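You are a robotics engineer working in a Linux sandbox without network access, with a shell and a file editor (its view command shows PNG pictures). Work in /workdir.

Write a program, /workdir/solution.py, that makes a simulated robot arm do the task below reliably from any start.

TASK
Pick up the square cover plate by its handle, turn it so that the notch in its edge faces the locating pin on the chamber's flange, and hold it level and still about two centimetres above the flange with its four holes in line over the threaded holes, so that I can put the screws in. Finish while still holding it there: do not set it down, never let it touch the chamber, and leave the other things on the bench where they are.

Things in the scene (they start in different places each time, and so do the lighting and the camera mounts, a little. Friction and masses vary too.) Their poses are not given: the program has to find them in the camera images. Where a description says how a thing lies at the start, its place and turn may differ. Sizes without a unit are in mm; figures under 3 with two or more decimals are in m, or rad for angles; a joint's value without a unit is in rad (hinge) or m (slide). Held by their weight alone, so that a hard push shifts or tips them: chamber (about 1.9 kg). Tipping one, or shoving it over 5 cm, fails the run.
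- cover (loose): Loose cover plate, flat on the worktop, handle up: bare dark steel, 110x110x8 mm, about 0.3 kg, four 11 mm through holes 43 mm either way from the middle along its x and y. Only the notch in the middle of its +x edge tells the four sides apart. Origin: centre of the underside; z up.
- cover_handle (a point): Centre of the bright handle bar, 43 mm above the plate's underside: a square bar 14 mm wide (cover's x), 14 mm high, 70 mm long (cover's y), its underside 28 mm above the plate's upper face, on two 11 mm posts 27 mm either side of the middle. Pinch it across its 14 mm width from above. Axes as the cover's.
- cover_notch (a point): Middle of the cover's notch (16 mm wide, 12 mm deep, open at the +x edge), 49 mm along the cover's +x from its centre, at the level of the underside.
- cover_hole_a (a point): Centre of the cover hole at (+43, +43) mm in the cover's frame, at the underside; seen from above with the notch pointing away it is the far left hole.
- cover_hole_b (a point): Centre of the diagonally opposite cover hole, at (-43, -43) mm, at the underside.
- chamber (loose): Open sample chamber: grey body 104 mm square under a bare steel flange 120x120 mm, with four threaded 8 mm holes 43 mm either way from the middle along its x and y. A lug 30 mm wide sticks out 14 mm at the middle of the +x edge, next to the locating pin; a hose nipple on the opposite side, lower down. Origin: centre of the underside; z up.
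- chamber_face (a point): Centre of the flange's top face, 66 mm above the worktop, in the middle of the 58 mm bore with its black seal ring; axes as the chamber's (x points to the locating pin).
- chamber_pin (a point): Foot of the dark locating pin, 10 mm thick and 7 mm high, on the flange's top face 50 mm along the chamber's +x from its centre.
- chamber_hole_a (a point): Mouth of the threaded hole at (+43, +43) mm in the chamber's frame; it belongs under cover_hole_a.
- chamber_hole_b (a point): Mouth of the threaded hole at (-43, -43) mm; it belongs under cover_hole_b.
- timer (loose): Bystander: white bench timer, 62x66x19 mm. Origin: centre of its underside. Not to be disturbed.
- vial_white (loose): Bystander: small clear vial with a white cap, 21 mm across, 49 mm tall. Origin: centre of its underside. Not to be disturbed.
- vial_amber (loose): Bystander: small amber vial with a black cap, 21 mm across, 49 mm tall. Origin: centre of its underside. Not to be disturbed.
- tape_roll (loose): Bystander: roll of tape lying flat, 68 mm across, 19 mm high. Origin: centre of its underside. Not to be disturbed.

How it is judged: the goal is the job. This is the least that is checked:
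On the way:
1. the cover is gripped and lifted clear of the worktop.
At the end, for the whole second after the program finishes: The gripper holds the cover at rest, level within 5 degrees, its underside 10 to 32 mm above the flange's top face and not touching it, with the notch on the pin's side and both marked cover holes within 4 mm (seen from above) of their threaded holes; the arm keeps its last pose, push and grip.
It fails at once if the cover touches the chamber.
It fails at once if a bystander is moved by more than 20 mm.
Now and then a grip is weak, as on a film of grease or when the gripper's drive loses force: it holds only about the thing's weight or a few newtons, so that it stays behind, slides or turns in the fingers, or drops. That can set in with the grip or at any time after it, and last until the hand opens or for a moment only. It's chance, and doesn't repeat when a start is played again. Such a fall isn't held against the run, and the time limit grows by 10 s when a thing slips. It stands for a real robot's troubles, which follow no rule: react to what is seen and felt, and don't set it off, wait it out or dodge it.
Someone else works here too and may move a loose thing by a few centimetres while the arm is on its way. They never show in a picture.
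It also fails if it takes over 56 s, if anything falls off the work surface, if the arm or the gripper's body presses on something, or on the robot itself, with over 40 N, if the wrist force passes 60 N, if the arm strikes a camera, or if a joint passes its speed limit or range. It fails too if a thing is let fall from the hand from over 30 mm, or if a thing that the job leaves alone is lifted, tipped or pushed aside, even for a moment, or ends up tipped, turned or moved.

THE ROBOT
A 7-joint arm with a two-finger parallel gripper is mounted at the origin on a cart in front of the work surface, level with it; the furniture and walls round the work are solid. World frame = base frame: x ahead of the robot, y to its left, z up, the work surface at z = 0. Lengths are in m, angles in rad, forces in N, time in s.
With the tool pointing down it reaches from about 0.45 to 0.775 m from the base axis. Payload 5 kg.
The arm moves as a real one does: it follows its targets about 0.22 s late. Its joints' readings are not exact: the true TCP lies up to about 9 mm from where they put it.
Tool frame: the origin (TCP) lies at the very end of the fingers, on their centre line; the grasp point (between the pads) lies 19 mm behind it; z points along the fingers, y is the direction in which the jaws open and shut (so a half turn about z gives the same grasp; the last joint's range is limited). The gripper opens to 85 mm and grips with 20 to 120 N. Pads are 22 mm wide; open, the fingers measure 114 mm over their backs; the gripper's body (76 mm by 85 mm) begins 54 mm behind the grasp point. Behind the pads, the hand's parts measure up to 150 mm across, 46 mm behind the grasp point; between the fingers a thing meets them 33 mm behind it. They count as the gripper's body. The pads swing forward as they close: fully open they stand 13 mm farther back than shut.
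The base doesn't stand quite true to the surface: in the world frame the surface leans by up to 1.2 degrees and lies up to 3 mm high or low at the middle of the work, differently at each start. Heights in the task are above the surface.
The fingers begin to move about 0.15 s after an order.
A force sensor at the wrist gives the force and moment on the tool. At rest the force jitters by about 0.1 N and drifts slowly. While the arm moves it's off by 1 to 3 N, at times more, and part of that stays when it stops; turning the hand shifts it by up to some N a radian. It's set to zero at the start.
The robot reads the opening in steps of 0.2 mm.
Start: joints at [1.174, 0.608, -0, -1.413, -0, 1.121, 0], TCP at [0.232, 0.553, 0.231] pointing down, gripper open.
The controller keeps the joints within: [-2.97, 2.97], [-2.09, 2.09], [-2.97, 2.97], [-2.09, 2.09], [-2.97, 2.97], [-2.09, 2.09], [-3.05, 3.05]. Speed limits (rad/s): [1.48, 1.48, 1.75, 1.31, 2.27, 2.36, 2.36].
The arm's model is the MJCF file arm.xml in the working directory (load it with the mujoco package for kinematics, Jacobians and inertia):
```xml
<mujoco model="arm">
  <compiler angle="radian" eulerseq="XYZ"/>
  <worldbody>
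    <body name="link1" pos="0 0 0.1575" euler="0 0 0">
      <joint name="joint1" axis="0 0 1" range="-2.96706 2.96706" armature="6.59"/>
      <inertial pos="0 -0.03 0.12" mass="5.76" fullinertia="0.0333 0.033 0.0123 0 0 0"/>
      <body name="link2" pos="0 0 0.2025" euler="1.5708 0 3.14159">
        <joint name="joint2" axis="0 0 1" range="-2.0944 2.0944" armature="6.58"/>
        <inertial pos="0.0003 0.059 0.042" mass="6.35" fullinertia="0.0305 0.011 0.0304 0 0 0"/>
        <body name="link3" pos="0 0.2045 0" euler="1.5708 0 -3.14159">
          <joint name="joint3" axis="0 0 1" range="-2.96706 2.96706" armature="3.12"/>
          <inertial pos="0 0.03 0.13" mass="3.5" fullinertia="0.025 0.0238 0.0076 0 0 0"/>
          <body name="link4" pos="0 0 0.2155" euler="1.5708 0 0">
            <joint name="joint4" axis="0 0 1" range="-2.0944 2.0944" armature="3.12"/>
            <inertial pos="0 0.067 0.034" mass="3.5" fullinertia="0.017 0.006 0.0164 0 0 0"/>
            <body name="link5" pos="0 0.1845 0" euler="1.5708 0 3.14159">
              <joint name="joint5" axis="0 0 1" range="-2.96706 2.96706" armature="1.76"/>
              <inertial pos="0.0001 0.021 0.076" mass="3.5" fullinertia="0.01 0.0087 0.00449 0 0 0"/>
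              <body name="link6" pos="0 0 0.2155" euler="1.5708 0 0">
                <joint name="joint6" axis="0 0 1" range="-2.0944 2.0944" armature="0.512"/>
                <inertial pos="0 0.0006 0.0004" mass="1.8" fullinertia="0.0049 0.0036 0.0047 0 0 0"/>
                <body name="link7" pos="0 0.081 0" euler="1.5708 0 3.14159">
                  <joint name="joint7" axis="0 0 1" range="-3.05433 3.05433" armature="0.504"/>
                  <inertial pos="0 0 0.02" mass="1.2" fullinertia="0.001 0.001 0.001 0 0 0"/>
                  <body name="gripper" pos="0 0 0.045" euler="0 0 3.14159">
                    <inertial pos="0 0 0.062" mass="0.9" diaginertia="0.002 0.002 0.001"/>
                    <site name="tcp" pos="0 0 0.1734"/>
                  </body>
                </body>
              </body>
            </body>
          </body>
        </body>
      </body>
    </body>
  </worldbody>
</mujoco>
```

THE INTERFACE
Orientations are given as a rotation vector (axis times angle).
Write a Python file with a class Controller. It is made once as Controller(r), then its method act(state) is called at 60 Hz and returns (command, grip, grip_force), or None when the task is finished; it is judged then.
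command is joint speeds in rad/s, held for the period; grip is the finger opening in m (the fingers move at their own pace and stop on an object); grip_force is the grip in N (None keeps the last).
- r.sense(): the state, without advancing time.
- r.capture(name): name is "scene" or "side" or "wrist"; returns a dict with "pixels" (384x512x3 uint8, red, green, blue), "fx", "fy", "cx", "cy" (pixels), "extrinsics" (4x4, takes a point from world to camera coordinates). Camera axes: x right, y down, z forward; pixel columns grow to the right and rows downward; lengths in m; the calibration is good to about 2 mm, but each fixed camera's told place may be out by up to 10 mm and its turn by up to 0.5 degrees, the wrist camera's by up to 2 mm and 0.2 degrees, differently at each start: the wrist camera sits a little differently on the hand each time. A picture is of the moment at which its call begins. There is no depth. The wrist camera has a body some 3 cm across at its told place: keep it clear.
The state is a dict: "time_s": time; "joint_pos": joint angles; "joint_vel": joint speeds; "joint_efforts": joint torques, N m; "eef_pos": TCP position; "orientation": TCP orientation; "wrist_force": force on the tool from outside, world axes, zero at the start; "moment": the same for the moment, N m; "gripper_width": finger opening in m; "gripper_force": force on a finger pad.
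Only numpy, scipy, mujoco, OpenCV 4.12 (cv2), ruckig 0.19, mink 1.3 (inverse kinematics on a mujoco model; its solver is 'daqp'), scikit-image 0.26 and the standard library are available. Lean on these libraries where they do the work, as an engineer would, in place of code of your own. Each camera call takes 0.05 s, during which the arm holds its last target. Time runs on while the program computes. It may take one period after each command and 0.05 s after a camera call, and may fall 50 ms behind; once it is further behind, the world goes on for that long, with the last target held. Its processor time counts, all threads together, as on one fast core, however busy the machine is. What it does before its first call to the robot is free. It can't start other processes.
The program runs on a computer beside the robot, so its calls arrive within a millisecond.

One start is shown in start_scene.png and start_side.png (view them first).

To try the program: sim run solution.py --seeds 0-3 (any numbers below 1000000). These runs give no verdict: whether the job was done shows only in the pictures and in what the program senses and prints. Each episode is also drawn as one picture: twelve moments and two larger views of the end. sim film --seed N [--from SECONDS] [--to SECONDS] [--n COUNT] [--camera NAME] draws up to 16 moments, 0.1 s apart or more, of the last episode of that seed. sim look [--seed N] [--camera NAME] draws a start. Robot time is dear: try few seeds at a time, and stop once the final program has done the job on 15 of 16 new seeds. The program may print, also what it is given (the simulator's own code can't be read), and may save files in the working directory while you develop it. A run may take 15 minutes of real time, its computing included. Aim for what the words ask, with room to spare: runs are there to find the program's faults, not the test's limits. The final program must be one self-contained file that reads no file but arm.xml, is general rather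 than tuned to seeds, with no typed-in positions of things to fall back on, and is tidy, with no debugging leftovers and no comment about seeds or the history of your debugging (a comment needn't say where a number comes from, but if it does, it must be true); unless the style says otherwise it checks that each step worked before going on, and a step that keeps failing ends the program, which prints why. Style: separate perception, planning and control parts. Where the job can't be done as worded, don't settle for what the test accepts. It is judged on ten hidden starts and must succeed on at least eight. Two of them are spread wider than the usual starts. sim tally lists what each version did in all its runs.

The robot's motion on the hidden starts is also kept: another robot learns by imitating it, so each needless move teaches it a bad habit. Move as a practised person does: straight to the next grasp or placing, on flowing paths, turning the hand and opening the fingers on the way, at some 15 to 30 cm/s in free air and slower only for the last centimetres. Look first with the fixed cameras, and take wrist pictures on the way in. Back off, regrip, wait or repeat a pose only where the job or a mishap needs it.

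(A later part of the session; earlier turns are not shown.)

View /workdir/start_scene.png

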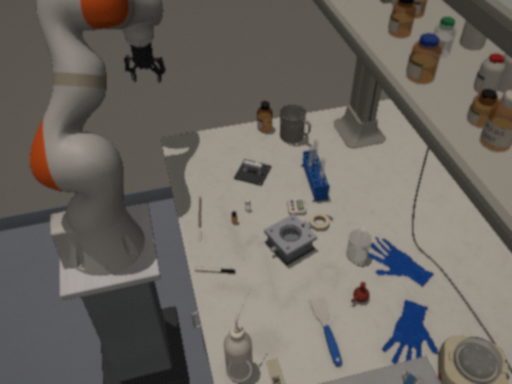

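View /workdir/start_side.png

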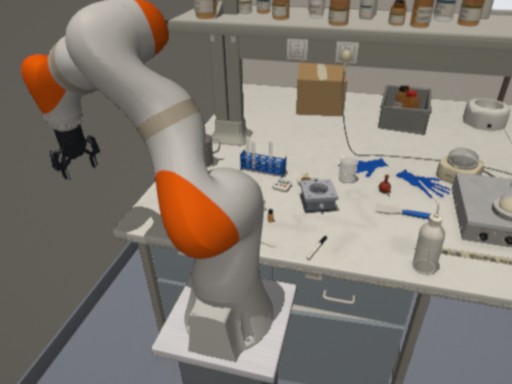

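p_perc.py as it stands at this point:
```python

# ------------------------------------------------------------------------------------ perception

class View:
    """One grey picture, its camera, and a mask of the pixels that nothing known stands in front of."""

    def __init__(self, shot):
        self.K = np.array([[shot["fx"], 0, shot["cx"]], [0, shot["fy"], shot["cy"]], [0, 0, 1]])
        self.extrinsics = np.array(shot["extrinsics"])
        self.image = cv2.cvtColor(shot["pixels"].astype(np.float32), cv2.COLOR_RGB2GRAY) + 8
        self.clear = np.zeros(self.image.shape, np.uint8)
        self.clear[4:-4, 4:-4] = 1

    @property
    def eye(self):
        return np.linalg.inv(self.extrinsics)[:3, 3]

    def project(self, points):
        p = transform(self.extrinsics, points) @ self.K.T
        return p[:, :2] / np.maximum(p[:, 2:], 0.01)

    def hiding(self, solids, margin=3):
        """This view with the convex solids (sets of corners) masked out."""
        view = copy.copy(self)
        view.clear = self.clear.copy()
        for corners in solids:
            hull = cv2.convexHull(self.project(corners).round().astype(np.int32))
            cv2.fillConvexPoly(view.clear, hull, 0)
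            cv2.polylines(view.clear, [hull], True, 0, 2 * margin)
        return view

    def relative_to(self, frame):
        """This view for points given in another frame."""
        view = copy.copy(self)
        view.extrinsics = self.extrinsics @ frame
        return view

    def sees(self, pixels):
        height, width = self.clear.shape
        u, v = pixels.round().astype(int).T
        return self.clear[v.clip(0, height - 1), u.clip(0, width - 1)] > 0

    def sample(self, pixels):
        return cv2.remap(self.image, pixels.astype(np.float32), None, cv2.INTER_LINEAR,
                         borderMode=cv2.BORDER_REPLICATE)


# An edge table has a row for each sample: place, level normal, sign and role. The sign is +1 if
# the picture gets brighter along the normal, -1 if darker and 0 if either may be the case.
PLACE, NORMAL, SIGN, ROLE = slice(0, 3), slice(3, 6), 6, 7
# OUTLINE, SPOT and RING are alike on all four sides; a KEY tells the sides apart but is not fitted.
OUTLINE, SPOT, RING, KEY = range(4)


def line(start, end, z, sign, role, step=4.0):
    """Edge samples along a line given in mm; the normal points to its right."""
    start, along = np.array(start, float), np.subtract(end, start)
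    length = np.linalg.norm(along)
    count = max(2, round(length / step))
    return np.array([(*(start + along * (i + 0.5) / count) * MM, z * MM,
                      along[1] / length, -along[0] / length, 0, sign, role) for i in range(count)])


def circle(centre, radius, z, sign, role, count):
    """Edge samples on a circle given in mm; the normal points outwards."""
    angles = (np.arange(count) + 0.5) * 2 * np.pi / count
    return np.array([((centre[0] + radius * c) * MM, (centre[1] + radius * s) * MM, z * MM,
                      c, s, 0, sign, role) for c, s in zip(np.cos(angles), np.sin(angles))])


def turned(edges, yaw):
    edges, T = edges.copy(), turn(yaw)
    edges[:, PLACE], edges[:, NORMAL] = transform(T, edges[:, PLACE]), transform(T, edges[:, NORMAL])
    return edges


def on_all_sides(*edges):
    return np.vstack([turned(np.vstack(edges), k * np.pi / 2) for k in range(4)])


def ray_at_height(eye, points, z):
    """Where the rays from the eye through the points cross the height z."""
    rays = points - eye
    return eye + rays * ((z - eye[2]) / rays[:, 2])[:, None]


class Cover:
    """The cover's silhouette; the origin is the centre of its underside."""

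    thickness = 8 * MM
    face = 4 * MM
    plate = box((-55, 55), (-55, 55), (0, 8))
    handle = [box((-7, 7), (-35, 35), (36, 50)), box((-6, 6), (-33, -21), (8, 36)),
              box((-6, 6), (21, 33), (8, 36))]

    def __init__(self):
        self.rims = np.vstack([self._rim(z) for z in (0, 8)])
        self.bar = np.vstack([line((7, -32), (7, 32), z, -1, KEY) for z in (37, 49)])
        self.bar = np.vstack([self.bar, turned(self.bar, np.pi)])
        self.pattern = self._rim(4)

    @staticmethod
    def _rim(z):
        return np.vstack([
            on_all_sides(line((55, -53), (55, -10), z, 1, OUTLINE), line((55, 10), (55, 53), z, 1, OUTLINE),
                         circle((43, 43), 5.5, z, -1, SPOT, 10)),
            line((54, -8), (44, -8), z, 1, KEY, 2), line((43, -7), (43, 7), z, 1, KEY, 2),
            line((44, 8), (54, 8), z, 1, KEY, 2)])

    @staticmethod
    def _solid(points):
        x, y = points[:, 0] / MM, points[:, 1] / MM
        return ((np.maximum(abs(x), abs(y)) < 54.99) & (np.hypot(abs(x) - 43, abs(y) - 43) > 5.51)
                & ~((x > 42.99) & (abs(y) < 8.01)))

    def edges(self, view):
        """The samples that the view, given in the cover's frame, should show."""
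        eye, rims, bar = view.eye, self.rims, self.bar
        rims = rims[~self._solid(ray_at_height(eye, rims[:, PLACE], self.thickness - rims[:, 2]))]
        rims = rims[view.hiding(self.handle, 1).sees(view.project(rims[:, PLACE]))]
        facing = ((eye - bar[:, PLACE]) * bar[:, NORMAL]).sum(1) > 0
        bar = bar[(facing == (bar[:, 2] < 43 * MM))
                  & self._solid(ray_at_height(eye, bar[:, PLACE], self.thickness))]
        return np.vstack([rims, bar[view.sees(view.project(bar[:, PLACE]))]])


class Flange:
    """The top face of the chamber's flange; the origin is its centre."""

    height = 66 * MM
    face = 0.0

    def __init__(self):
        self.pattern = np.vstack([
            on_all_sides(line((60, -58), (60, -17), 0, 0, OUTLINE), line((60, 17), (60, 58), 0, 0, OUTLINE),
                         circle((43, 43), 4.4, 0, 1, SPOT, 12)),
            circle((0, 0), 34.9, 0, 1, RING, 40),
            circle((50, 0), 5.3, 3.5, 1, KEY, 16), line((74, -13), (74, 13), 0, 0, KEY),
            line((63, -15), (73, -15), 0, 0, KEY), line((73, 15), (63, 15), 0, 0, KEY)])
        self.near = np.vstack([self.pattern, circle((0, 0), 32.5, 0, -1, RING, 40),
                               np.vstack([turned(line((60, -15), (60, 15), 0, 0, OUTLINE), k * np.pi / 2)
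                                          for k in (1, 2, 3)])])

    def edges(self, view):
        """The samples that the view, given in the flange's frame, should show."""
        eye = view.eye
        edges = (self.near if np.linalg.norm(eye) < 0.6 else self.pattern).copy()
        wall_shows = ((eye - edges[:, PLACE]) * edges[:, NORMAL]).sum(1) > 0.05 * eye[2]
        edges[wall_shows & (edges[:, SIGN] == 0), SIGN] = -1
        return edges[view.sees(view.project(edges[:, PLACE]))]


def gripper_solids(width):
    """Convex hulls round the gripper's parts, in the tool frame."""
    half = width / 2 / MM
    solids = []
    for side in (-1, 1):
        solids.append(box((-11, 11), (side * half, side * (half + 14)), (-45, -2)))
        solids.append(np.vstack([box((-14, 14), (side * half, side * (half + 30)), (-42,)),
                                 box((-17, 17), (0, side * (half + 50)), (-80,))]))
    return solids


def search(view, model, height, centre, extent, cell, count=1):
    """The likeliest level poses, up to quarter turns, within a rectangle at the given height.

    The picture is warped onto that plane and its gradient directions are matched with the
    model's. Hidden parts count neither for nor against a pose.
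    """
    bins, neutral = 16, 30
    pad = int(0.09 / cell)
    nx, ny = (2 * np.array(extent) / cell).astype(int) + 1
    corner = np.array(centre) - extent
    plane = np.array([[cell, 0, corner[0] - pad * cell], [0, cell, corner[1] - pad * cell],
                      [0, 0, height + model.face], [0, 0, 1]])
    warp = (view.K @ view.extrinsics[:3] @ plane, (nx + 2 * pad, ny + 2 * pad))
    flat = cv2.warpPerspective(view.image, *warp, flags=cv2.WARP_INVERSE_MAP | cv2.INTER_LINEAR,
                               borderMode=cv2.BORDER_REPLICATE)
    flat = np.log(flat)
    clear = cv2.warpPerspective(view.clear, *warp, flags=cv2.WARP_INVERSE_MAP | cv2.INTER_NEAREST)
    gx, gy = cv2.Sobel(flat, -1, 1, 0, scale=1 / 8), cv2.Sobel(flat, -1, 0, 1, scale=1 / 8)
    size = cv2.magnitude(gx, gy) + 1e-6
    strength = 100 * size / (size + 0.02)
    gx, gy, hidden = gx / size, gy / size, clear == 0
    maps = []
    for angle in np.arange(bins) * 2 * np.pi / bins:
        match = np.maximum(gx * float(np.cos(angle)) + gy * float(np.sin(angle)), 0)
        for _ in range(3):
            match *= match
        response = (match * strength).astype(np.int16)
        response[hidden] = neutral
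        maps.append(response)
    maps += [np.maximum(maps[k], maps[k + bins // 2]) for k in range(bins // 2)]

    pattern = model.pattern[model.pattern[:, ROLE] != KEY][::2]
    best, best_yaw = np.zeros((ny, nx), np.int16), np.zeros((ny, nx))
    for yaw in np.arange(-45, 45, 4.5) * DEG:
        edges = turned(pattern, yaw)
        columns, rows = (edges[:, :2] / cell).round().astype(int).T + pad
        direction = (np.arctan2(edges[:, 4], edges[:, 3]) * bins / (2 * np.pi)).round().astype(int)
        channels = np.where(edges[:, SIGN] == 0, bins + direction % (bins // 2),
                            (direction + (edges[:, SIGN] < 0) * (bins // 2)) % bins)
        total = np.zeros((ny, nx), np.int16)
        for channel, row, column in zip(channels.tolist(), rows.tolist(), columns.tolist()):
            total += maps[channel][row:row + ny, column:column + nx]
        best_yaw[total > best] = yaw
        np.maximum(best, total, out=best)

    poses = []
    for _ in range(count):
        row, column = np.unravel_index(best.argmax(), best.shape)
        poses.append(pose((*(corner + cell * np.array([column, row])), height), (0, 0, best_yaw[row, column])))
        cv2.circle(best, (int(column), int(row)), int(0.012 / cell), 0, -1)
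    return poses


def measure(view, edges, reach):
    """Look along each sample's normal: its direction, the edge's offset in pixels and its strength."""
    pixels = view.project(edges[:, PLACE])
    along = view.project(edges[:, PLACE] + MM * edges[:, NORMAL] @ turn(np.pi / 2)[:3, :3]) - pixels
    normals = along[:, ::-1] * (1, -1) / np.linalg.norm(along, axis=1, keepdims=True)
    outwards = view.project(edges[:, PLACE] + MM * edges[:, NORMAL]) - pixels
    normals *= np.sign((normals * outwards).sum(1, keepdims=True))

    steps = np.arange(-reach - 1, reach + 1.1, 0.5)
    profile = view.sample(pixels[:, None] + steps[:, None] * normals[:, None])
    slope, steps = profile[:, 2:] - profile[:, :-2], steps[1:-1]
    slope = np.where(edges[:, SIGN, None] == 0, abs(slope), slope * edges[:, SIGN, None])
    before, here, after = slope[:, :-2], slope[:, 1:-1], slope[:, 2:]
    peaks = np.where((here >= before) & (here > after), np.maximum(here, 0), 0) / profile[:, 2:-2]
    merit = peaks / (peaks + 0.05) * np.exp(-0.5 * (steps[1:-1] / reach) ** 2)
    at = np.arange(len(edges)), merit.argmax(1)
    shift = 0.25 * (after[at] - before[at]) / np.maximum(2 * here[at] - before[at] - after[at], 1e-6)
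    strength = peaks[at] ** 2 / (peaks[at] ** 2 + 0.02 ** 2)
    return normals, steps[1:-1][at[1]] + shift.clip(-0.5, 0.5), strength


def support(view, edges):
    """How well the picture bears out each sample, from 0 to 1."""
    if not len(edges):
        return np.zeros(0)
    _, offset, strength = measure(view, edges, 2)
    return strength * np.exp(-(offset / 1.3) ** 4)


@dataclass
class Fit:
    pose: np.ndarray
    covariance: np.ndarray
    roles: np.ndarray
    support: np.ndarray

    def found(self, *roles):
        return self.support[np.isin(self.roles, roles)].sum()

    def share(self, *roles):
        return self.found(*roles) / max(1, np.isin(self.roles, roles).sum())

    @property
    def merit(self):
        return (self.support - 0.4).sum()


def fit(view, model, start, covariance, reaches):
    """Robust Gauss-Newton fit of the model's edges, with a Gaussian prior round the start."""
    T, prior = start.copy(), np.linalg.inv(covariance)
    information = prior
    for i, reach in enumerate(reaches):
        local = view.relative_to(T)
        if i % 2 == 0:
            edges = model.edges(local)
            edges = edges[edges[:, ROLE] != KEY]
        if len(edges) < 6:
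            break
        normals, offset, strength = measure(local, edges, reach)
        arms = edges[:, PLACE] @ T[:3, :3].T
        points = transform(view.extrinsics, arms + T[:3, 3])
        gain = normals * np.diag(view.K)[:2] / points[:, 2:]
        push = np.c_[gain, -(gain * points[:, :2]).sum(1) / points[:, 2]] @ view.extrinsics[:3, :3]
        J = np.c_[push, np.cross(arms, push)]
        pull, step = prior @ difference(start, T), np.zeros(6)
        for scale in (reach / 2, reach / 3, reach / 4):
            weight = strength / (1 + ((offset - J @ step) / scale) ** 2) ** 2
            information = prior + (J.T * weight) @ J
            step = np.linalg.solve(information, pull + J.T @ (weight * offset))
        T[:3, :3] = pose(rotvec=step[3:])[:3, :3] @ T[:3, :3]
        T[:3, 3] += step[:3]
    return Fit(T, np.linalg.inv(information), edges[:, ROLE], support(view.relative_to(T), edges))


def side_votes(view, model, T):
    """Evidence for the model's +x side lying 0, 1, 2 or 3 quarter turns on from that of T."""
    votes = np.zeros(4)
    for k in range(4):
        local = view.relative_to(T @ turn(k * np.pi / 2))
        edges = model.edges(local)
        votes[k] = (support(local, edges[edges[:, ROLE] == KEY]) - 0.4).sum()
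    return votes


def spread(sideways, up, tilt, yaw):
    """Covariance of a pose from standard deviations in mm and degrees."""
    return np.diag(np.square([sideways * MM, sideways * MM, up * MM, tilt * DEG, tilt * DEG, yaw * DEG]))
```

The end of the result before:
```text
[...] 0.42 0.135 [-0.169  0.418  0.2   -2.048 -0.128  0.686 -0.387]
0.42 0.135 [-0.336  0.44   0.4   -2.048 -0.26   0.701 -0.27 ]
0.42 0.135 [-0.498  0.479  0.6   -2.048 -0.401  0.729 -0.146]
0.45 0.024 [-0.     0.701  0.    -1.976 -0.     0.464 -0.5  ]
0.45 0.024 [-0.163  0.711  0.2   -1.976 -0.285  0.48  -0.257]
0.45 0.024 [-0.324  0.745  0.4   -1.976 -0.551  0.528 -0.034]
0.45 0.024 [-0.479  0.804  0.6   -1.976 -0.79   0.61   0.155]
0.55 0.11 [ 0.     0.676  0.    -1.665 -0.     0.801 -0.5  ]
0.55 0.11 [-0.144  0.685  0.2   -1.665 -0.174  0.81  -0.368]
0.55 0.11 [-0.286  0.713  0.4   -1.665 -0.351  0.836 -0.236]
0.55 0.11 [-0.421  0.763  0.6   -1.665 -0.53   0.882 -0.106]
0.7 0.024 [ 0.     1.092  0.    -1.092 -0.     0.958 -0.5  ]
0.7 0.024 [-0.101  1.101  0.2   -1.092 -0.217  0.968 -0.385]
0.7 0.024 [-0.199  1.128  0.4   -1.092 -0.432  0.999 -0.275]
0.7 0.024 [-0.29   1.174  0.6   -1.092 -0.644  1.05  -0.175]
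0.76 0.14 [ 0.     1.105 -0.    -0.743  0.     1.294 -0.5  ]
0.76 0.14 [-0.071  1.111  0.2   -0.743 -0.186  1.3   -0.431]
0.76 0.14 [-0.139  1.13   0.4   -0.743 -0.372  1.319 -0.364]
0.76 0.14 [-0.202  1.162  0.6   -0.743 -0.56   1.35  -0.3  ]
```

```bash
cd /workdir; python - <<'E'
s=open('p_perc.py').read()
s=s.replace('''        self.bar = np.vstack([line((7, -32), (7, 32), z, -1, KEY) for z in (37, 49)])
        self.bar = np.vstack([self.bar, turned(self.bar, np.pi)])
''','''        self.bar = np.vstack([line((6.5, -32), (6.5, 32), 48, -1, KEY), line((-6.5, 32), (-6.5, -32), 48, -1, KEY)])
''')
s=s.replace('''        facing = ((eye - bar[:, PLACE]) * bar[:, NORMAL]).sum(1) > 0
        bar = bar[(facing == (bar[:, 2] < 43 * MM))
                  & self._solid(ray_at_height(eye, bar[:, PLACE], self.thickness))]
''','''        bar = bar[self._solid(ray_at_height(eye, bar[:, PLACE], self.thickness))]
''')
s=s.replace('''            line((44, 8), (54, 8), z, 1, KEY, 2)])''','''            line((44, 8), (54, 8), z, 1, KEY, 2),
            *(turned(line((55, -6), (55, 6), z, 1, KEY), k * np.pi / 2) for k in (1, 2, 3))])''')
s=s.replace('''    thickness = 8 * MM
''','''    name = "cover"
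    height = 0.0
    thickness = 8 * MM
''').replace('''    height = 66 * MM
''','''    name = "chamber"
    height = 66 * MM
''')
s=s.replace('''                               np.vstack([turned(line((60, -15), (60, 15), 0, 0, OUTLINE), k * np.pi / 2)
                                          for k in (1, 2, 3)])])''','''                               *(turned(line((60, -15), (60, 15), 0, 0, OUTLINE), k * np.pi / 2)
                                 for k in (1, 2, 3))])''')
s=s.replace('''    def found(self, *roles):
        return self.support[np.isin(self.roles, roles)].sum()

    def share(self, *roles):
        return self.found(*roles) / max(1, np.isin(self.roles, roles).sum())

    @property
    def merit(self):
        return (self.support - 0.4).sum()
''','''    @property
    def share(self):
        return self.support.sum() / max(1, len(self.support))

    @property
    def merit(self):
        return (self.support - 0.4).sum()

    @property
    def convincing(self):
        """Enough edges, both straight and round, agree for the fit to stand without a prior."""
        straight = self.support[self.roles == OUTLINE].sum()
        spots = self.support[self.roles == SPOT].sum()
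        curved = self.support[self.roles != OUTLINE].sum()
        return self.share > 0.6 and straight + spots > 20 and curved > 8 and self.support.sum() > 40
''')
s+='''

class Track:
    """The pose of a thing on the bench: first from a fixed camera, then from the wrist camera."""

    WORK_AREA = dict(centre=(0.53, 0.0), extent=(0.27, 0.48))

    def __init__(self, model):
        self.model = model
        self.pose = None
        self.covariance = None  # None until the wrist camera has found the thing
        self.votes = np.zeros(4)
        self.misses = 0
        self.eye = None

    @property
    def locked(self):
        return self.covariance is not None and self.misses == 0

    @property
    def side_known(self):
        return self.votes[0] - self.votes[1:].max() > 5

    def restart(self, T):
        self.pose, self.covariance, self.votes, self.misses = T, None, np.zeros(4), 0

    def locate(self, view):
        """Search the whole work area in a fixed camera's view."""
        starts = search(view, self.model, self.model.height, cell=3 * MM, count=4, **self.WORK_AREA)
        best = max((fit(view, self.model, T, spread(10, 1, 0.5, 5), (2, 2, 1.5)) for T in starts),
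                   key=lambda result: result.merit)
        if best.merit < 22:
            return False
        self.restart(best.pose)
        self._vote(view, 0.3)
        return True

    def locate_below(self, view, centre):
        """Search a wrist view widely for a thing that has fallen and may lie askew on something."""
        starts = [T for lift in (0.0, 0.025, 0.066)
                  for T in search(view, self.model, self.model.height + lift, centre, (0.12, 0.12), 3 * MM, 2)]
        fits = [fit(view, self.model, T, spread(10, 15, 10, 6), (12, 9, 6, 4, 3, 2)) for T in starts]
        best = max(fits, key=lambda result: result.merit)
        if best.convincing:
            self.restart(best.pose)
            self._accept(view, best)
        return best.convincing

    def follow(self, view):
        """Update from a wrist view; search round about if the thing is not where it was."""
        expected = self.model.edges(view.relative_to(self.pose))
        expected = (expected[:, ROLE] != KEY).sum()
        if expected < 20:
            return
        if self.covariance is not None:
            travel = np.linalg.norm(view.eye - self.eye) / MM
            drift = spread(0.2 + 0.015 * travel, 0.2 + 0.015 * travel, 0.1, 0.1 + 0.002 * travel)
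            result = fit(view, self.model, self.pose, self.covariance + drift, (5, 3, 2))
            if result.share > 0.55:
                return self._accept(view, result)
        start, = search(view, self.model, self.pose[2, 3], self.pose[:2, 3], (0.07, 0.07), 2.5 * MM)
        quarters = round(wrap(heading(self.pose) - heading(start)) / (np.pi / 2))
        result = fit(view, self.model, start @ turn(quarters * np.pi / 2), spread(6, 8, 1.5, 4), (7, 5, 3, 2))
        if result.convincing:
            self._accept(view, result)
        else:
            self.misses += 1

    def _accept(self, view, result):
        self.pose, self.covariance, self.eye, self.misses = result.pose, result.covariance, view.eye, 0
        if self.votes[0] - self.votes[1:].max() < 20:
            self._vote(view, 1.0)

    def _vote(self, view, weight):
        self.votes += weight * side_votes(view, self.model, self.pose)
        quarters = self.votes.argmax()
        self.pose, self.votes = self.pose @ turn(quarters * np.pi / 2), np.roll(self.votes, -quarters)


class Held:
    """The cover's pose in the tool frame, measured by the wrist camera."""

    def __init__(self, model, in_hand):
        self.model, self.pose = model, in_hand
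        self.misses = 0

    def follow(self, view):
        """Update from a wrist view given in the tool frame."""
        best = fit(view, self.model, self.pose, spread(1.5, 1, 0.7, 1), (6, 3, 2))
        if best.share < 0.75:
            starts = [self.pose] + [pose((0, 0, slide), (0, swing, 0)) @ self.pose
                                    for slide, swing in ((0.01, 0), (0.005, -0.2), (0.005, 0.2))]
            fits = [fit(view, self.model, T, spread(8, 10, 10, 3), (16, 10, 6, 3, 2)) for T in starts]
            best = max(fits + [best], key=lambda result: result.merit)
        if best.share > 0.55 and best.support.sum() > 25:
            self.pose, self.misses = best.pose, 0
        else:
            self.misses += 1

'''
open('p_perc.py','w').write(s)
E
cat > p_rest.py <<'E'

# -------------------------------------------------------------------------------------- planning
# The hand's pose is planned as six coordinates: x, y, z, yaw and the two components of its tilt.
# The yaw is not wrapped, so it also says how the last joint is wound.

DOWN = pose(rotvec=(np.pi, 0, 0))
GRIP_HEIGHT = 24 * MM   # fingertips above the cover's underside when the pads are centred on the bar
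READY = 52 * MM         # above the gripping pose, with the fingertips well clear of the bar
HOVER = 115 * MM        # above the gripping pose, where the whole cover is in view
GAP = 20 * MM           # between the cover and the flange at the end
CARRY_GAP = 50 * MM     # the same on the way in
LEAD_IN = 65 * MM       # the last stretch is made camera first, so the flange shows past the cover
MIN_RADIUS = 0.42       # nearer to the base the elbow meets its limit
MAX_WINDING = 3.3       # the last joint's range plus what swinging the elbow out adds to it


def hand_pose(hand):
    return pose(hand[:3], (hand[4], hand[5], 0)) @ turn(hand[3]) @ DOWN


def winding(hand):
    """The last joint's angle for this hand pose with the elbow upright."""
    return np.arctan2(hand[1], hand[0]) - hand[3]


def hand_coordinates(T, near):
    """Coordinates of a hand pose, wound as like the coordinates `near` as the last joint allows."""
    tilt = np.array([T[1, 2], -T[0, 2], 0])
    tilt *= np.arccos(min(1, -T[2, 2])) / max(np.linalg.norm(tilt), 1e-9)
    hand = np.r_[T[:3, 3], heading(pose(rotvec=-tilt) @ T), tilt[:2]]
    hand[3] += 2 * np.pi * round((winding(hand) - winding(near)) / (2 * np.pi))
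    if abs(winding(hand)) > MAX_WINDING:
        hand[3] += 2 * np.pi * np.sign(winding(hand))
    return hand


def raised(hand, height):
    return hand + (0, 0, height, 0, 0, 0)


def grip_poses(cover):
    """The two poses of the hand that pinch the bar across its width."""
    return [cover @ pose((0, 0, GRIP_HEIGHT)) @ turn(yaw) @ DOWN for yaw in (-np.pi / 2, np.pi / 2)]


def nearest_grip(cover, near):
    """The gripping pose that is turned most like `near`."""
    return hand_coordinates(min(grip_poses(cover), key=lambda T: abs(wrap(heading(T) - near[3]))), near)


def holding_pose(flange, in_hand, near):
    """The hand's pose that holds the cover lined up above the flange."""
    return hand_coordinates(flange @ pose((0, 0, GAP)) @ np.linalg.inv(in_hand), near)


def lead_in_pose(hold):
    """Where the last stretch to the holding pose begins."""
    start = raised(hold, CARRY_GAP - GAP)
    start[:2] -= LEAD_IN * np.array([np.cos(hold[3]), np.sin(hold[3])])
    start[:2] *= max(1, MIN_RADIUS / np.linalg.norm(start[:2]))
    return start


def choose_grip(cover, flange, hand):
    """The way round to grip that gives the shortest path and the least turning."""
    def cost(T):
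        grip = hand_coordinates(T, hand)
        hold = holding_pose(flange, np.linalg.inv(T) @ cover, grip)
        path = np.linalg.norm(lead_in_pose(hold)[:2] - grip[:2])
        return (10 * path + 0.12 * abs(winding(grip) - winding(hand))
                + 0.25 * abs(winding(hold) - winding(grip)))
    return hand_coordinates(min(grip_poses(cover), key=cost), hand)


def bow_round_base(start, end):
    """Sideways bulge that keeps the line from start to end within the arm's reach."""
    along = np.linspace(0.15, 0.85, 15)
    points = start[:2] + along[:, None] * (end[:2] - start[:2])
    radii = np.linalg.norm(points, axis=1)
    bulge = max(0, ((MIN_RADIUS - radii) / (4 * along * (1 - along))).max())
    return np.r_[bulge * points[radii.argmin()] / radii.min(), 0, 0, 0, 0]


# --------------------------------------------------------------------------------------- control

class Stroke:
    """One jerk-limited move of the hand, straight but for an optional bow."""

    def __init__(self, start, end, speed, bow):
        self.change, self.bow, self.time = end - start, bow, 0.0
        sizes = np.array([np.linalg.norm(self.change[:3]), np.linalg.norm(self.change[4:]),
                          max(abs(self.change[3]), abs(winding(end) - winding(start)))]) + 1e-6
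        limits = np.array([(speed, 0.6, 1.9), (0.8, 2.0, 4.0), (5.0, 12.0, 25.0)])
        request = InputParameter(1)
        request.target_position = [1.0]
        request.max_velocity, request.max_acceleration, request.max_jerk = \
            (limits / sizes).min(1, keepdims=True).tolist()
        self.profile = Trajectory(1)
        Ruckig(1).calculate(request, self.profile)

    @property
    def time_left(self):
        return self.profile.duration - self.time

    @property
    def offset(self):
        s = self.profile.at_time(min(self.time, self.profile.duration))[0][0]
        return s * self.change + 4 * s * (1 - s) * self.bow


class Arm:
    """Follows the sum of its strokes, so that moves and corrections flow into one another."""

    SPEED_LIMITS = 0.9 * np.array([1.48, 1.48, 1.75, 1.31, 2.27, 2.36, 2.36])

    def __init__(self):
        model = mujoco.MjModel.from_xml_path("arm.xml")
        self.joints = mink.Configuration(model)
        self.tool_task = mink.FrameTask("tcp", "site", position_cost=10.0, orientation_cost=2.0)
        self.elbow_task = mink.PostureTask(model, cost=0.1 * np.eye(7)[2])
        speeds = {f"joint{i + 1}": limit for i, limit in enumerate(self.SPEED_LIMITS)}
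        self.limits = [mink.ConfigurationLimit(model, min_distance_from_limits=0.02),
                       mink.VelocityLimit(model, speeds)]
        self.strokes, self.pace, self.braking = [], 1.0, False
        self.origin = None

    def start(self, joint_pos):
        self.joints.update(np.array(joint_pos))
        tool = self.joints.get_transform_frame_to_world("tcp", "site").as_matrix()
        self.origin = hand_coordinates(tool, np.r_[tool[:3, 3], joint_pos[0] - joint_pos[6], 0, 0])

    @property
    def target(self):
        """Where the hand is told to be now."""
        return self.origin + sum(stroke.offset for stroke in self.strokes)

    @property
    def goal(self):
        """Where the hand will be when all strokes have run."""
        return self.origin + sum(stroke.change for stroke in self.strokes)

    @property
    def time_left(self):
        return max((stroke.time_left for stroke in self.strokes), default=0.0)

    def aim(self, goal, speed, bow=0.0):
        """Add the stroke that makes the motion end at this goal."""
        change = goal - self.goal
        if np.linalg.norm(change[:3]) + 0.08 * np.linalg.norm(change[3:]) > 0.4 * MM:
            self.strokes.append(Stroke(self.goal, goal, speed, bow))

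    def brake(self):
        """Come to a stop along the present path and drop the rest of it."""
        self.braking = bool(self.strokes)

    def step(self):
        """Advance one period and return the joint speeds for it."""
        if self.braking:
            self.pace -= DT / 0.25
            if self.pace <= 0 or not self.strokes:
                self.origin, self.strokes, self.pace, self.braking = self.target, [], 1.0, False
        for stroke in self.strokes:
            stroke.time += self.pace * DT
        self.origin = self.origin + sum(s.change for s in self.strokes if s.time_left <= 0)
        self.strokes = [s for s in self.strokes if s.time_left > 0]

        hand = self.target
        wound = winding(hand)
        swivel = -np.sign(wound) * 0.13 * np.logaddexp(0, (abs(wound) - 2.7) / 0.12)
        self.elbow_task.set_target(swivel * np.eye(7)[2])
        self.tool_task.set_target(mink.SE3.from_matrix(hand_pose(hand)))
        speeds = mink.solve_ik(self.joints, [self.tool_task, self.elbow_task], DT, "daqp",
                               damping=1e-6, limits=self.limits)
        self.joints.integrate_inplace(speeds, DT)
        return speeds


# --------------------------------------------------------------------------------------- the job

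class GiveUp(Exception):
    """The job cannot be finished."""


class Lost(Exception):
    """The cover is not in the hand and has to be looked for afresh."""


class Slipping(Exception):
    """The cover is in the hand, but the grip cannot be trusted."""


class Controller:
    """Each step of the job is a generator that yields once for every control period."""

    FAST, BRISK, SLOW = 0.32, 0.2, 0.12
    OPEN = 55 * MM
    GRIP_FORCE, FULL_FORCE = 80.0, 120.0
    PICTURE_EVERY = 0.2
    TIME_LIMIT = 52.0

    def __init__(self, r):
        self.robot = r
        self.arm = Arm()
        self.cover, self.flange = Track(Cover()), Track(Flange())
        self.held = None        # set while the cover is in the hand
        self.seated = None      # its pose in the hand when last found to sit firmly
        self.slid_at = None
        self.firm_at = 0.0
        self.opening, self.force = self.OPEN, self.GRIP_FORCE
        self.state = None
        self.picture_at = -np.inf
        self.steps = self.job()

    def act(self, state):
        self.state = state
        try:
            if self.now > self.TIME_LIMIT:
                raise GiveUp("out of time")
            next(self.steps)
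        except StopIteration:
            return None
        except GiveUp as reason:
            print(f"Giving up: {reason}.")
            return None
        return self.arm.step(), self.opening, self.force

    @property
    def now(self):
        return self.state["time_s"]

    @property
    def tool(self):
        return pose(self.state["eef_pos"], self.state["orientation"])

    @property
    def at_rest(self):
        return not self.arm.strokes and abs(self.arm.joints.q - self.state["joint_pos"]).max() < 0.002

    def job(self):
        self.arm.start(self.state["joint_pos"])
        self.survey(self.cover, self.flange)
        for _ in range(5):
            try:
                yield from self.pick()
                yield from self.present()
                return
            except Slipping as reason:
                print(f"{self.now:.1f} s: {reason}; putting it back to grip it again.")
                yield from self.put_back()
            except Lost as reason:
                print(f"{self.now:.1f} s: {reason}; looking for it.")
                yield from self.find_again()
        raise GiveUp("the cover could not be picked up and kept in the hand in five tries")

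    # Looking

    def picture(self, camera):
        """A view with the gripper masked out; self.state is brought to the picture's moment."""
        self.state = self.robot.sense()
        self.picture_at = self.now
        tool = self.tool
        solids = [transform(tool, solid) for solid in gripper_solids(self.state["gripper_width"])]
        return View(self.robot.capture(camera)).hiding(solids)

    def survey(self, *tracks):
        """Find things with the fixed cameras."""
        for camera in ("scene", "side", "scene"):
            view = self.picture(camera)
            tracks = [track for track in tracks if not track.locate(view)]
            if not tracks:
                return
        raise GiveUp(f"the fixed cameras do not show the {tracks[0].model.name}")

    @property
    def picture_due(self):
        return self.now - self.picture_at > self.PICTURE_EVERY - DT / 2

    def watch_cover(self):
        """Track the lying cover once it is near; true if a picture was taken."""
        near = np.linalg.norm(self.state["eef_pos"][:2] - self.cover.pose[:2, 3]) < 0.16
        if not (near and self.picture_due):
            return False
        self.cover.follow(self.picture("wrist"))
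        return True

    def watch_load(self):
        """Feel and watch the held cover, and track the flange past it; true if a picture was taken."""
        if self.state["gripper_width"] < 8 * MM:
            raise Lost("the cover has slipped out of the fingers")
        if self.state["gripper_force"] > 0.3 * self.GRIP_FORCE:
            self.firm_at = self.now
        elif self.now - self.firm_at > 0.5:
            raise Slipping("the gripper has lost its force on the cover")
        if not self.picture_due:
            return False
        view = self.picture("wrist")
        self.held.follow(view.relative_to(self.tool))
        self.check_seat()
        cover = self.tool @ self.held.pose
        self.flange.follow(view.hiding([transform(cover, s) for s in [Cover.plate] + Cover.handle]))
        return True

    def check_seat(self):
        """Squeeze harder if the cover has moved in the hand; give it up if that does not stop it."""
        if self.held.misses > 2:
            raise Slipping("the cover no longer hangs as it should")
        if self.held.misses:
            return
        if self.seated is None:
            self.seated = self.held.pose
        moved = difference(self.held.pose, self.seated)
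        if np.linalg.norm(moved[:3]) > 2.5 * MM or np.linalg.norm(moved[3:]) > 3 * DEG:
            again = self.slid_at is not None and self.now - self.slid_at > 0.3
            self.seated, self.force = self.held.pose, self.FULL_FORCE
            self.slid_at = self.slid_at or self.now
            if again:
                raise Slipping("the cover keeps sliding in the fingers")
        bar = transform(self.held.pose, np.array([0, 0, 43 * MM]))
        if bar[2] > -7 * MM or abs(bar[0]) > 15 * MM or -self.held.pose[2, 2] < np.cos(12 * DEG):
            raise Slipping("the cover has slid too far in the fingers")

    # Moving

    def wait(self, seconds):
        end = self.now + seconds
        while self.now < end:
            yield

    def stop(self):
        self.arm.brake()
        while self.arm.strokes:
            yield

    def move(self, goal, speed, overlap=0.0):
        self.arm.aim(goal, speed)
        while self.arm.time_left > overlap:
            yield

    def pursue(self, goal, speed, watch, done, patience=0.0):
        """Head for goal(), corrected after each picture, until done().

        Returns false if that has not come about `patience` seconds after the arm's target stopped.
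        """
        self.arm.aim(goal(), speed)
        deadline = np.inf
        while not done():
            if not self.arm.strokes:
                deadline = min(deadline, self.now + patience)
            if self.now > deadline:
                return False
            yield
            if watch():
                self.arm.aim(goal(), speed)
        return True

    def off_line(self, goal):
        """How far the arm's target is to the side of the goal, counting its turn."""
        error = goal - self.arm.target
        return np.linalg.norm(error[:2]) + 0.05 * abs(error[3])

    # Steps

    def pick(self):
        """Reach for the handle, close on it and check that it is between the pads."""
        arm, cover = self.arm, self.cover
        self.opening, self.force = self.OPEN, self.GRIP_FORCE
        chosen = choose_grip(cover.pose, self.flange.pose, arm.goal)

        def grip():
            return nearest_grip(cover.pose, chosen)

        if self.off_line(chosen) > 0.03:
            hover = raised(chosen, HOVER)
            if arm.goal[2] < chosen[2] + READY:
                yield from self.move(raised(arm.goal, hover[2] - arm.goal[2]), self.BRISK, overlap=0.4)
            arm.aim(hover, self.FAST, bow_round_base(arm.goal, hover))
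            yield from self.pursue(lambda: raised(grip(), HOVER), self.BRISK, self.watch_cover,
                                   lambda: arm.time_left < 0.45)
        for _ in range(3):
            lined_up = yield from self.pursue(
                lambda: raised(grip(), READY), self.SLOW, self.watch_cover, patience=1.0,
                done=lambda: cover.locked and cover.side_known and self.off_line(grip()) < 8 * MM
                and arm.target[2] < grip()[2] + READY + 20 * MM)
            if not lined_up:
                raise Lost("the wrist camera does not show the cover")
            if (yield from self.descend(grip)):
                break
            yield from self.stop()
            yield from self.move(raised(arm.goal, grip()[2] + READY - arm.goal[2]), self.SLOW, overlap=0.25)
        else:
            raise Lost("the fingers could not be brought down round the handle")
        yield from self.close()

    def descend(self, grip):
        """Lower the open fingers round the bar; false if they meet something or the cover moves."""
        arm = self.arm
        unloaded = self.state["wrist_force"]
        arm.aim(grip(), self.SLOW)
        while arm.strokes or self.state["eef_pos"][2] > arm.goal[2] + 8 * MM:
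            yield
            if np.linalg.norm(self.state["wrist_force"] - unloaded) > 14:
                return False
            if self.watch_cover():
                error = grip() - arm.goal
                if self.cover.misses > 1 or np.linalg.norm(error[:3]) > 10 * MM:
                    return False
                if arm.time_left > 0.15 or np.linalg.norm(error[:3]) > 2 * MM:
                    arm.aim(grip(), self.SLOW)
        return True

    def close(self):
        self.opening = 0.0
        end = self.now + 1.0
        while self.now < end and self.state["gripper_force"] < 0.6 * self.force:
            yield
        if not 11 * MM < self.state["gripper_width"] < 17 * MM:
            raise Lost("the fingers did not close on the cover's handle")
        self.held = Held(self.cover.model, np.linalg.inv(self.tool) @ self.cover.pose)
        self.seated, self.slid_at, self.firm_at = None, None, self.now

    def present(self):
        """Lift the cover, bring it in over the flange and hold it there."""
        arm, flange = self.arm, self.flange
        picked = arm.goal

        def hold():
            return holding_pose(flange.pose, self.held.pose, arm.goal)

        def lead_in():
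            return lead_in_pose(hold())

        top = raised(picked, max(lead_in()[2] - picked[2], 0.04))
        crowded = np.linalg.norm(flange.pose[:2, 3] - picked[:2]) < 0.18
        clear = top[2] - 0.02 if crowded else picked[2] + 0.03
        yield from self.pursue(lambda: top, self.BRISK, self.watch_load, lambda: arm.target[2] > clear)
        arm.aim(lead_in(), self.FAST, bow_round_base(arm.goal, lead_in()))
        yield from self.pursue(lead_in, self.BRISK, self.watch_load, lambda: arm.time_left < 0.4)
        for _ in range(3):
            if (yield from self.line_up(hold)):
                return
            print(f"{self.now:.1f} s: the flange is not where expected; backing off to look.")
            yield from self.stop()
            above = raised(arm.goal, max(0, lead_in()[2] - arm.goal[2]))
            yield from self.pursue(lambda: above, self.SLOW, self.watch_load, lambda: arm.time_left < 0.3)
            seen = yield from self.pursue(lead_in, self.BRISK, self.watch_load, patience=1.0,
                                          done=lambda: flange.locked and flange.side_known and arm.time_left < 0.3)
            if not seen:
                self.survey(flange)
                yield from self.pursue(lead_in, self.BRISK, self.watch_load, lambda: not arm.strokes)
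        raise GiveUp("the cover could not be lined up with the flange")

    def line_up(self, hold):
        """Glide in and, once the flange has been measured, down; true when at rest and in line."""
        arm, flange = self.arm, self.flange
        measured = yield from self.pursue(lambda: raised(hold(), CARRY_GAP - GAP), self.SLOW, self.watch_load,
                                          lambda: flange.locked and flange.side_known)
        if not measured:
            return False
        arm.aim(hold(), self.SLOW / 2)
        deadline = self.now + arm.time_left + 4.0
        while self.now < deadline:
            yield
            if not self.watch_load():
                continue
            if flange.misses > 2:
                return False
            error = hold() - arm.goal
            in_line = (np.linalg.norm(error[:2]) + 0.06 * abs(error[3]) < 0.8 * MM and abs(error[2]) < 2 * MM
                       and np.linalg.norm(error[4:]) < 1.5 * DEG)
            steady = self.slid_at is None or self.now - self.slid_at > 0.6
            if arm.time_left > 0.25 or not in_line:
                arm.aim(hold(), self.SLOW)
            elif self.at_rest and steady and flange.locked and not self.held.misses:
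                return True
        return False

    def put_back(self):
        """Set the cover down where it lay, a place known to be free, and let go."""
        arm = self.arm
        yield from self.stop()
        rest = hand_coordinates(self.cover.pose @ np.linalg.inv(self.held.pose), arm.goal)
        legs = [(raised(rest, 12 * MM), self.BRISK, 0.2), (raised(rest, -3 * MM), 0.04, 0.0)]
        if self.off_line(rest) > 0.015:
            height = max(arm.goal[2], rest[2] + Flange.height + CARRY_GAP)
            legs = [(raised(arm.goal, height - arm.goal[2]), self.BRISK, 0.4),
                    (raised(rest, height - rest[2]), self.FAST, 0.25)] + legs
        for goal, speed, overlap in legs:
            for _ in self.move(goal, speed, overlap):
                yield
                if self.state["gripper_width"] < 8 * MM:
                    print(f"{self.now:.1f} s: the cover has dropped; looking for it.")
                    return (yield from self.find_again())
                if self.state["wrist_force"][2] > 8:
                    break
            if self.state["wrist_force"][2] > 8:
                break
        yield from self.stop()
        yield from self.wait(0.15)
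        self.held, self.opening = None, self.OPEN
        yield from self.wait(0.45)
        self.cover.follow(self.picture("wrist"))

    def find_again(self):
        """Open the hand and look for the cover below it, then from higher up and with the fixed cameras."""
        arm = self.arm
        self.held, self.opening = None, self.OPEN
        yield from self.stop()
        for height, last in ((0.1, False), (0.2, True)):
            yield from self.move(raised(arm.goal, max(0, height - arm.goal[2])), self.BRISK)
            yield from self.wait(0.35)
            if self.cover.locate_below(self.picture("wrist"), arm.goal[:2]):
                return
        self.survey(self.cover)
E
sed -i 's/for height, last in ((0.1, False), (0.2, True)):/for height in (0.1, 0.2):/' p_rest.py
cat p_head.py p_perc.py p_rest.py > solution.py; rm -f p_head.py.bak
cat > dbg.py <<'E'

# ---- development wrapper
import pickle,time
np.set_printoptions(precision=2,suppress=True,linewidth=170)
_C=Controller
class Controller(_C):
    def __init__(s,r):
        super().__init__(r); s.log=[]; s.pics=[]; s.pend=None; s.slow=[]; s.tag=time.time_ns()
        class R:
            sense=r.sense
            def capture(_,n):
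                c=r.capture(n); s.pend=(n,s.state,c); return c
        s.robot=R()
    def act(s,st):
        t=time.process_time()
        try: out=super().act(st)
        except Exception:
            s.dump(); raise
        s.slow.append(time.process_time()-t)
        s.log.append((st,s.arm.target,s.arm.goal))
        if s.pend:
            s.pics.append(dict(cam=s.pend[0],st=s.pend[1],shot=s.pend[2],cover=s.cover.pose,flange=s.flange.pose,held=s.held and s.held.pose,cl=s.cover.locked,fl=s.flange.locked,cm=s.cover.misses,fm=s.flange.misses,hm=s.held and s.held.misses,cv=s.cover.votes.copy(),fv=s.flange.votes.copy(),cpu=s.slow[-1])); s.pend=None
        if out is None:
            s.dump()
            if s.held:
                e=np.linalg.inv(s.flange.pose)@s.tool@s.held.pose
                print('END t=%.1f'%s.now,'err',e[:3,3]*1e3,'yaw %.2f'%(heading(e)/DEG),'tilt',(s.tool@s.held.pose)[:2,2]/DEG,'held',s.held.pose[:3,3]*1e3,'cpu',np.sort(s.slow)[-4:]*1e3,'%.1f'%(np.median(s.slow)*1e3))
        return out
    def dump(s): pickle.dump((s.log,s.pics),open(f'd/run_{s.tag}.pkl','wb'))
E
cat > run.sh <<'E'
#!/bin/bash
# usage: run.sh first last [extra]
cat solution.py dbg.py $3 > dev.py
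for s in $(seq $1 $2); do rm -f d/run_*.pkl; sim run dev.py --seeds $s | grep -v '^1 run'; mv d/run_*.pkl d/s$s.pkl; done
E
chmod +x run.sh
cat > show.py <<'E'
import sys,pickle
from solution import *
np.set_printoptions(precision=1,suppress=True,linewidth=190)
log,pics=pickle.load(open(f'd/s{sys.argv[1]}.pkl','rb'));co,fl=Cover(),Flange();out=[]
t0,t1=(float(sys.argv[2]),float(sys.argv[3])) if len(sys.argv)>2 else (0,99)
def dots(im,v,m,T):
    l=v.relative_to(T);e=m.edges(l)
    for p,s,r in zip(l.project(e[:,:3]),support(l,e),e[:,ROLE]): cv2.circle(im,tuple(p.round().astype(int)),1,(255,0,0) if r==KEY else(0,255,0) if s>.5 else(0,0,255),-1)
f=lambda T:np.r_[T[:3,3]*1e3,heading(T)/DEG,T[:2,2]/DEG]
for p in pics:
    st=p['st'];tool=pose(st['eef_pos'],st['orientation'])
    if not t0<=st['time_s']<=t1: continue
    v=View(p['shot']).hiding([transform(tool,s) for s in gripper_solids(st['gripper_width'])]);im=p['shot']['pixels'][...,::-1].copy()
    if p['held'] is None:
        print('%.2f'%st['time_s'],st['eef_pos']*1e3,'cover',f(p['cover']),p['cl'],p['cm'],p['cv'],'%.0f'%(p['cpu']*1e3));dots(im,v,co,p['cover'])
    else:
        print('%.2f'%st['time_s'],st['eef_pos']*1e3,'held',f(p['held']),p['hm'],'fl',f(p['flange']),p['fl'],p['fm'],p['fv'],'%.0f'%(p['cpu']*1e3),'F%.0f'%st['gripper_force'])
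        dots(im,v,co,tool@p['held']);dots(im,v.hiding([transform(tool@p['held'],s) for s in [co.plate]+co.handle]),fl,p['flange'])
    cv2.putText(im,'%.2f'%st['time_s'],(5,25),0,.8,(0,0,255),2);out.append(im)
n=6 if len(out)>16 else 4
while len(out)%n:out.append(out[0]*0)
m=np.vstack([np.hstack(out[i:i+n]) for i in range(0,len(out),n)]);cv2.imwrite('m.png',cv2.resize(m,None,fx=1900/m.shape[1],fy=1900/m.shape[1],interpolation=cv2.INTER_AREA))
E
./run.sh 0 0; python show.py 0
```

View /workdir/m.png

```text
seed 0: stopped at 0.00 s: the program stopped with an error, or used up its computing time (0.0 s)
  peaks (forces smoothed over 0.04 s; joint_speed as a share of its limit): {'wrist_N': 0.0, 'joint_speed': 0.0}
  printed:
    Traceback (most recent call last):
      File "/workdir/dev.py", line 999, in act
        try: out=super().act(st)
                 ~~~~~~~~~~~^^^^
      File "/workdir/dev.py", line 689, in act
        next(self.steps)
        ~~~~^^^^^^^^^^^^
      File "/workdir/dev.py", line 711, in job
        self.survey(self.cover, self.flange)
        ~~~~~~~~~~~^^^^^^^^^^^^^^^^^^^^^^^^^
      File "/workdir/dev.py", line 738, in survey
        view = self.picture(camera)
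      File "/workdir/dev.py", line 729, in picture
        self.state = self.robot.sense()
                     ~~~~~~~~~~~~~~~~^^
    TypeError: make.<locals>.<lambda>() takes 0 positional arguments but 1 was given
Traceback (most recent call last):
  File "/workdir/show.py", line 22, in <module>
    m=np.vstack([np.hstack(out[i:i+n]) for i in range(0,len(out),n)]);cv2.imwrite('m.png',cv2.resize(m,None,fx=1900/m.shape[1],fy=1900/m.shape[1],interpolation=cv2.INTER_AREA))
ValueError: need at least one array to concatenate
```

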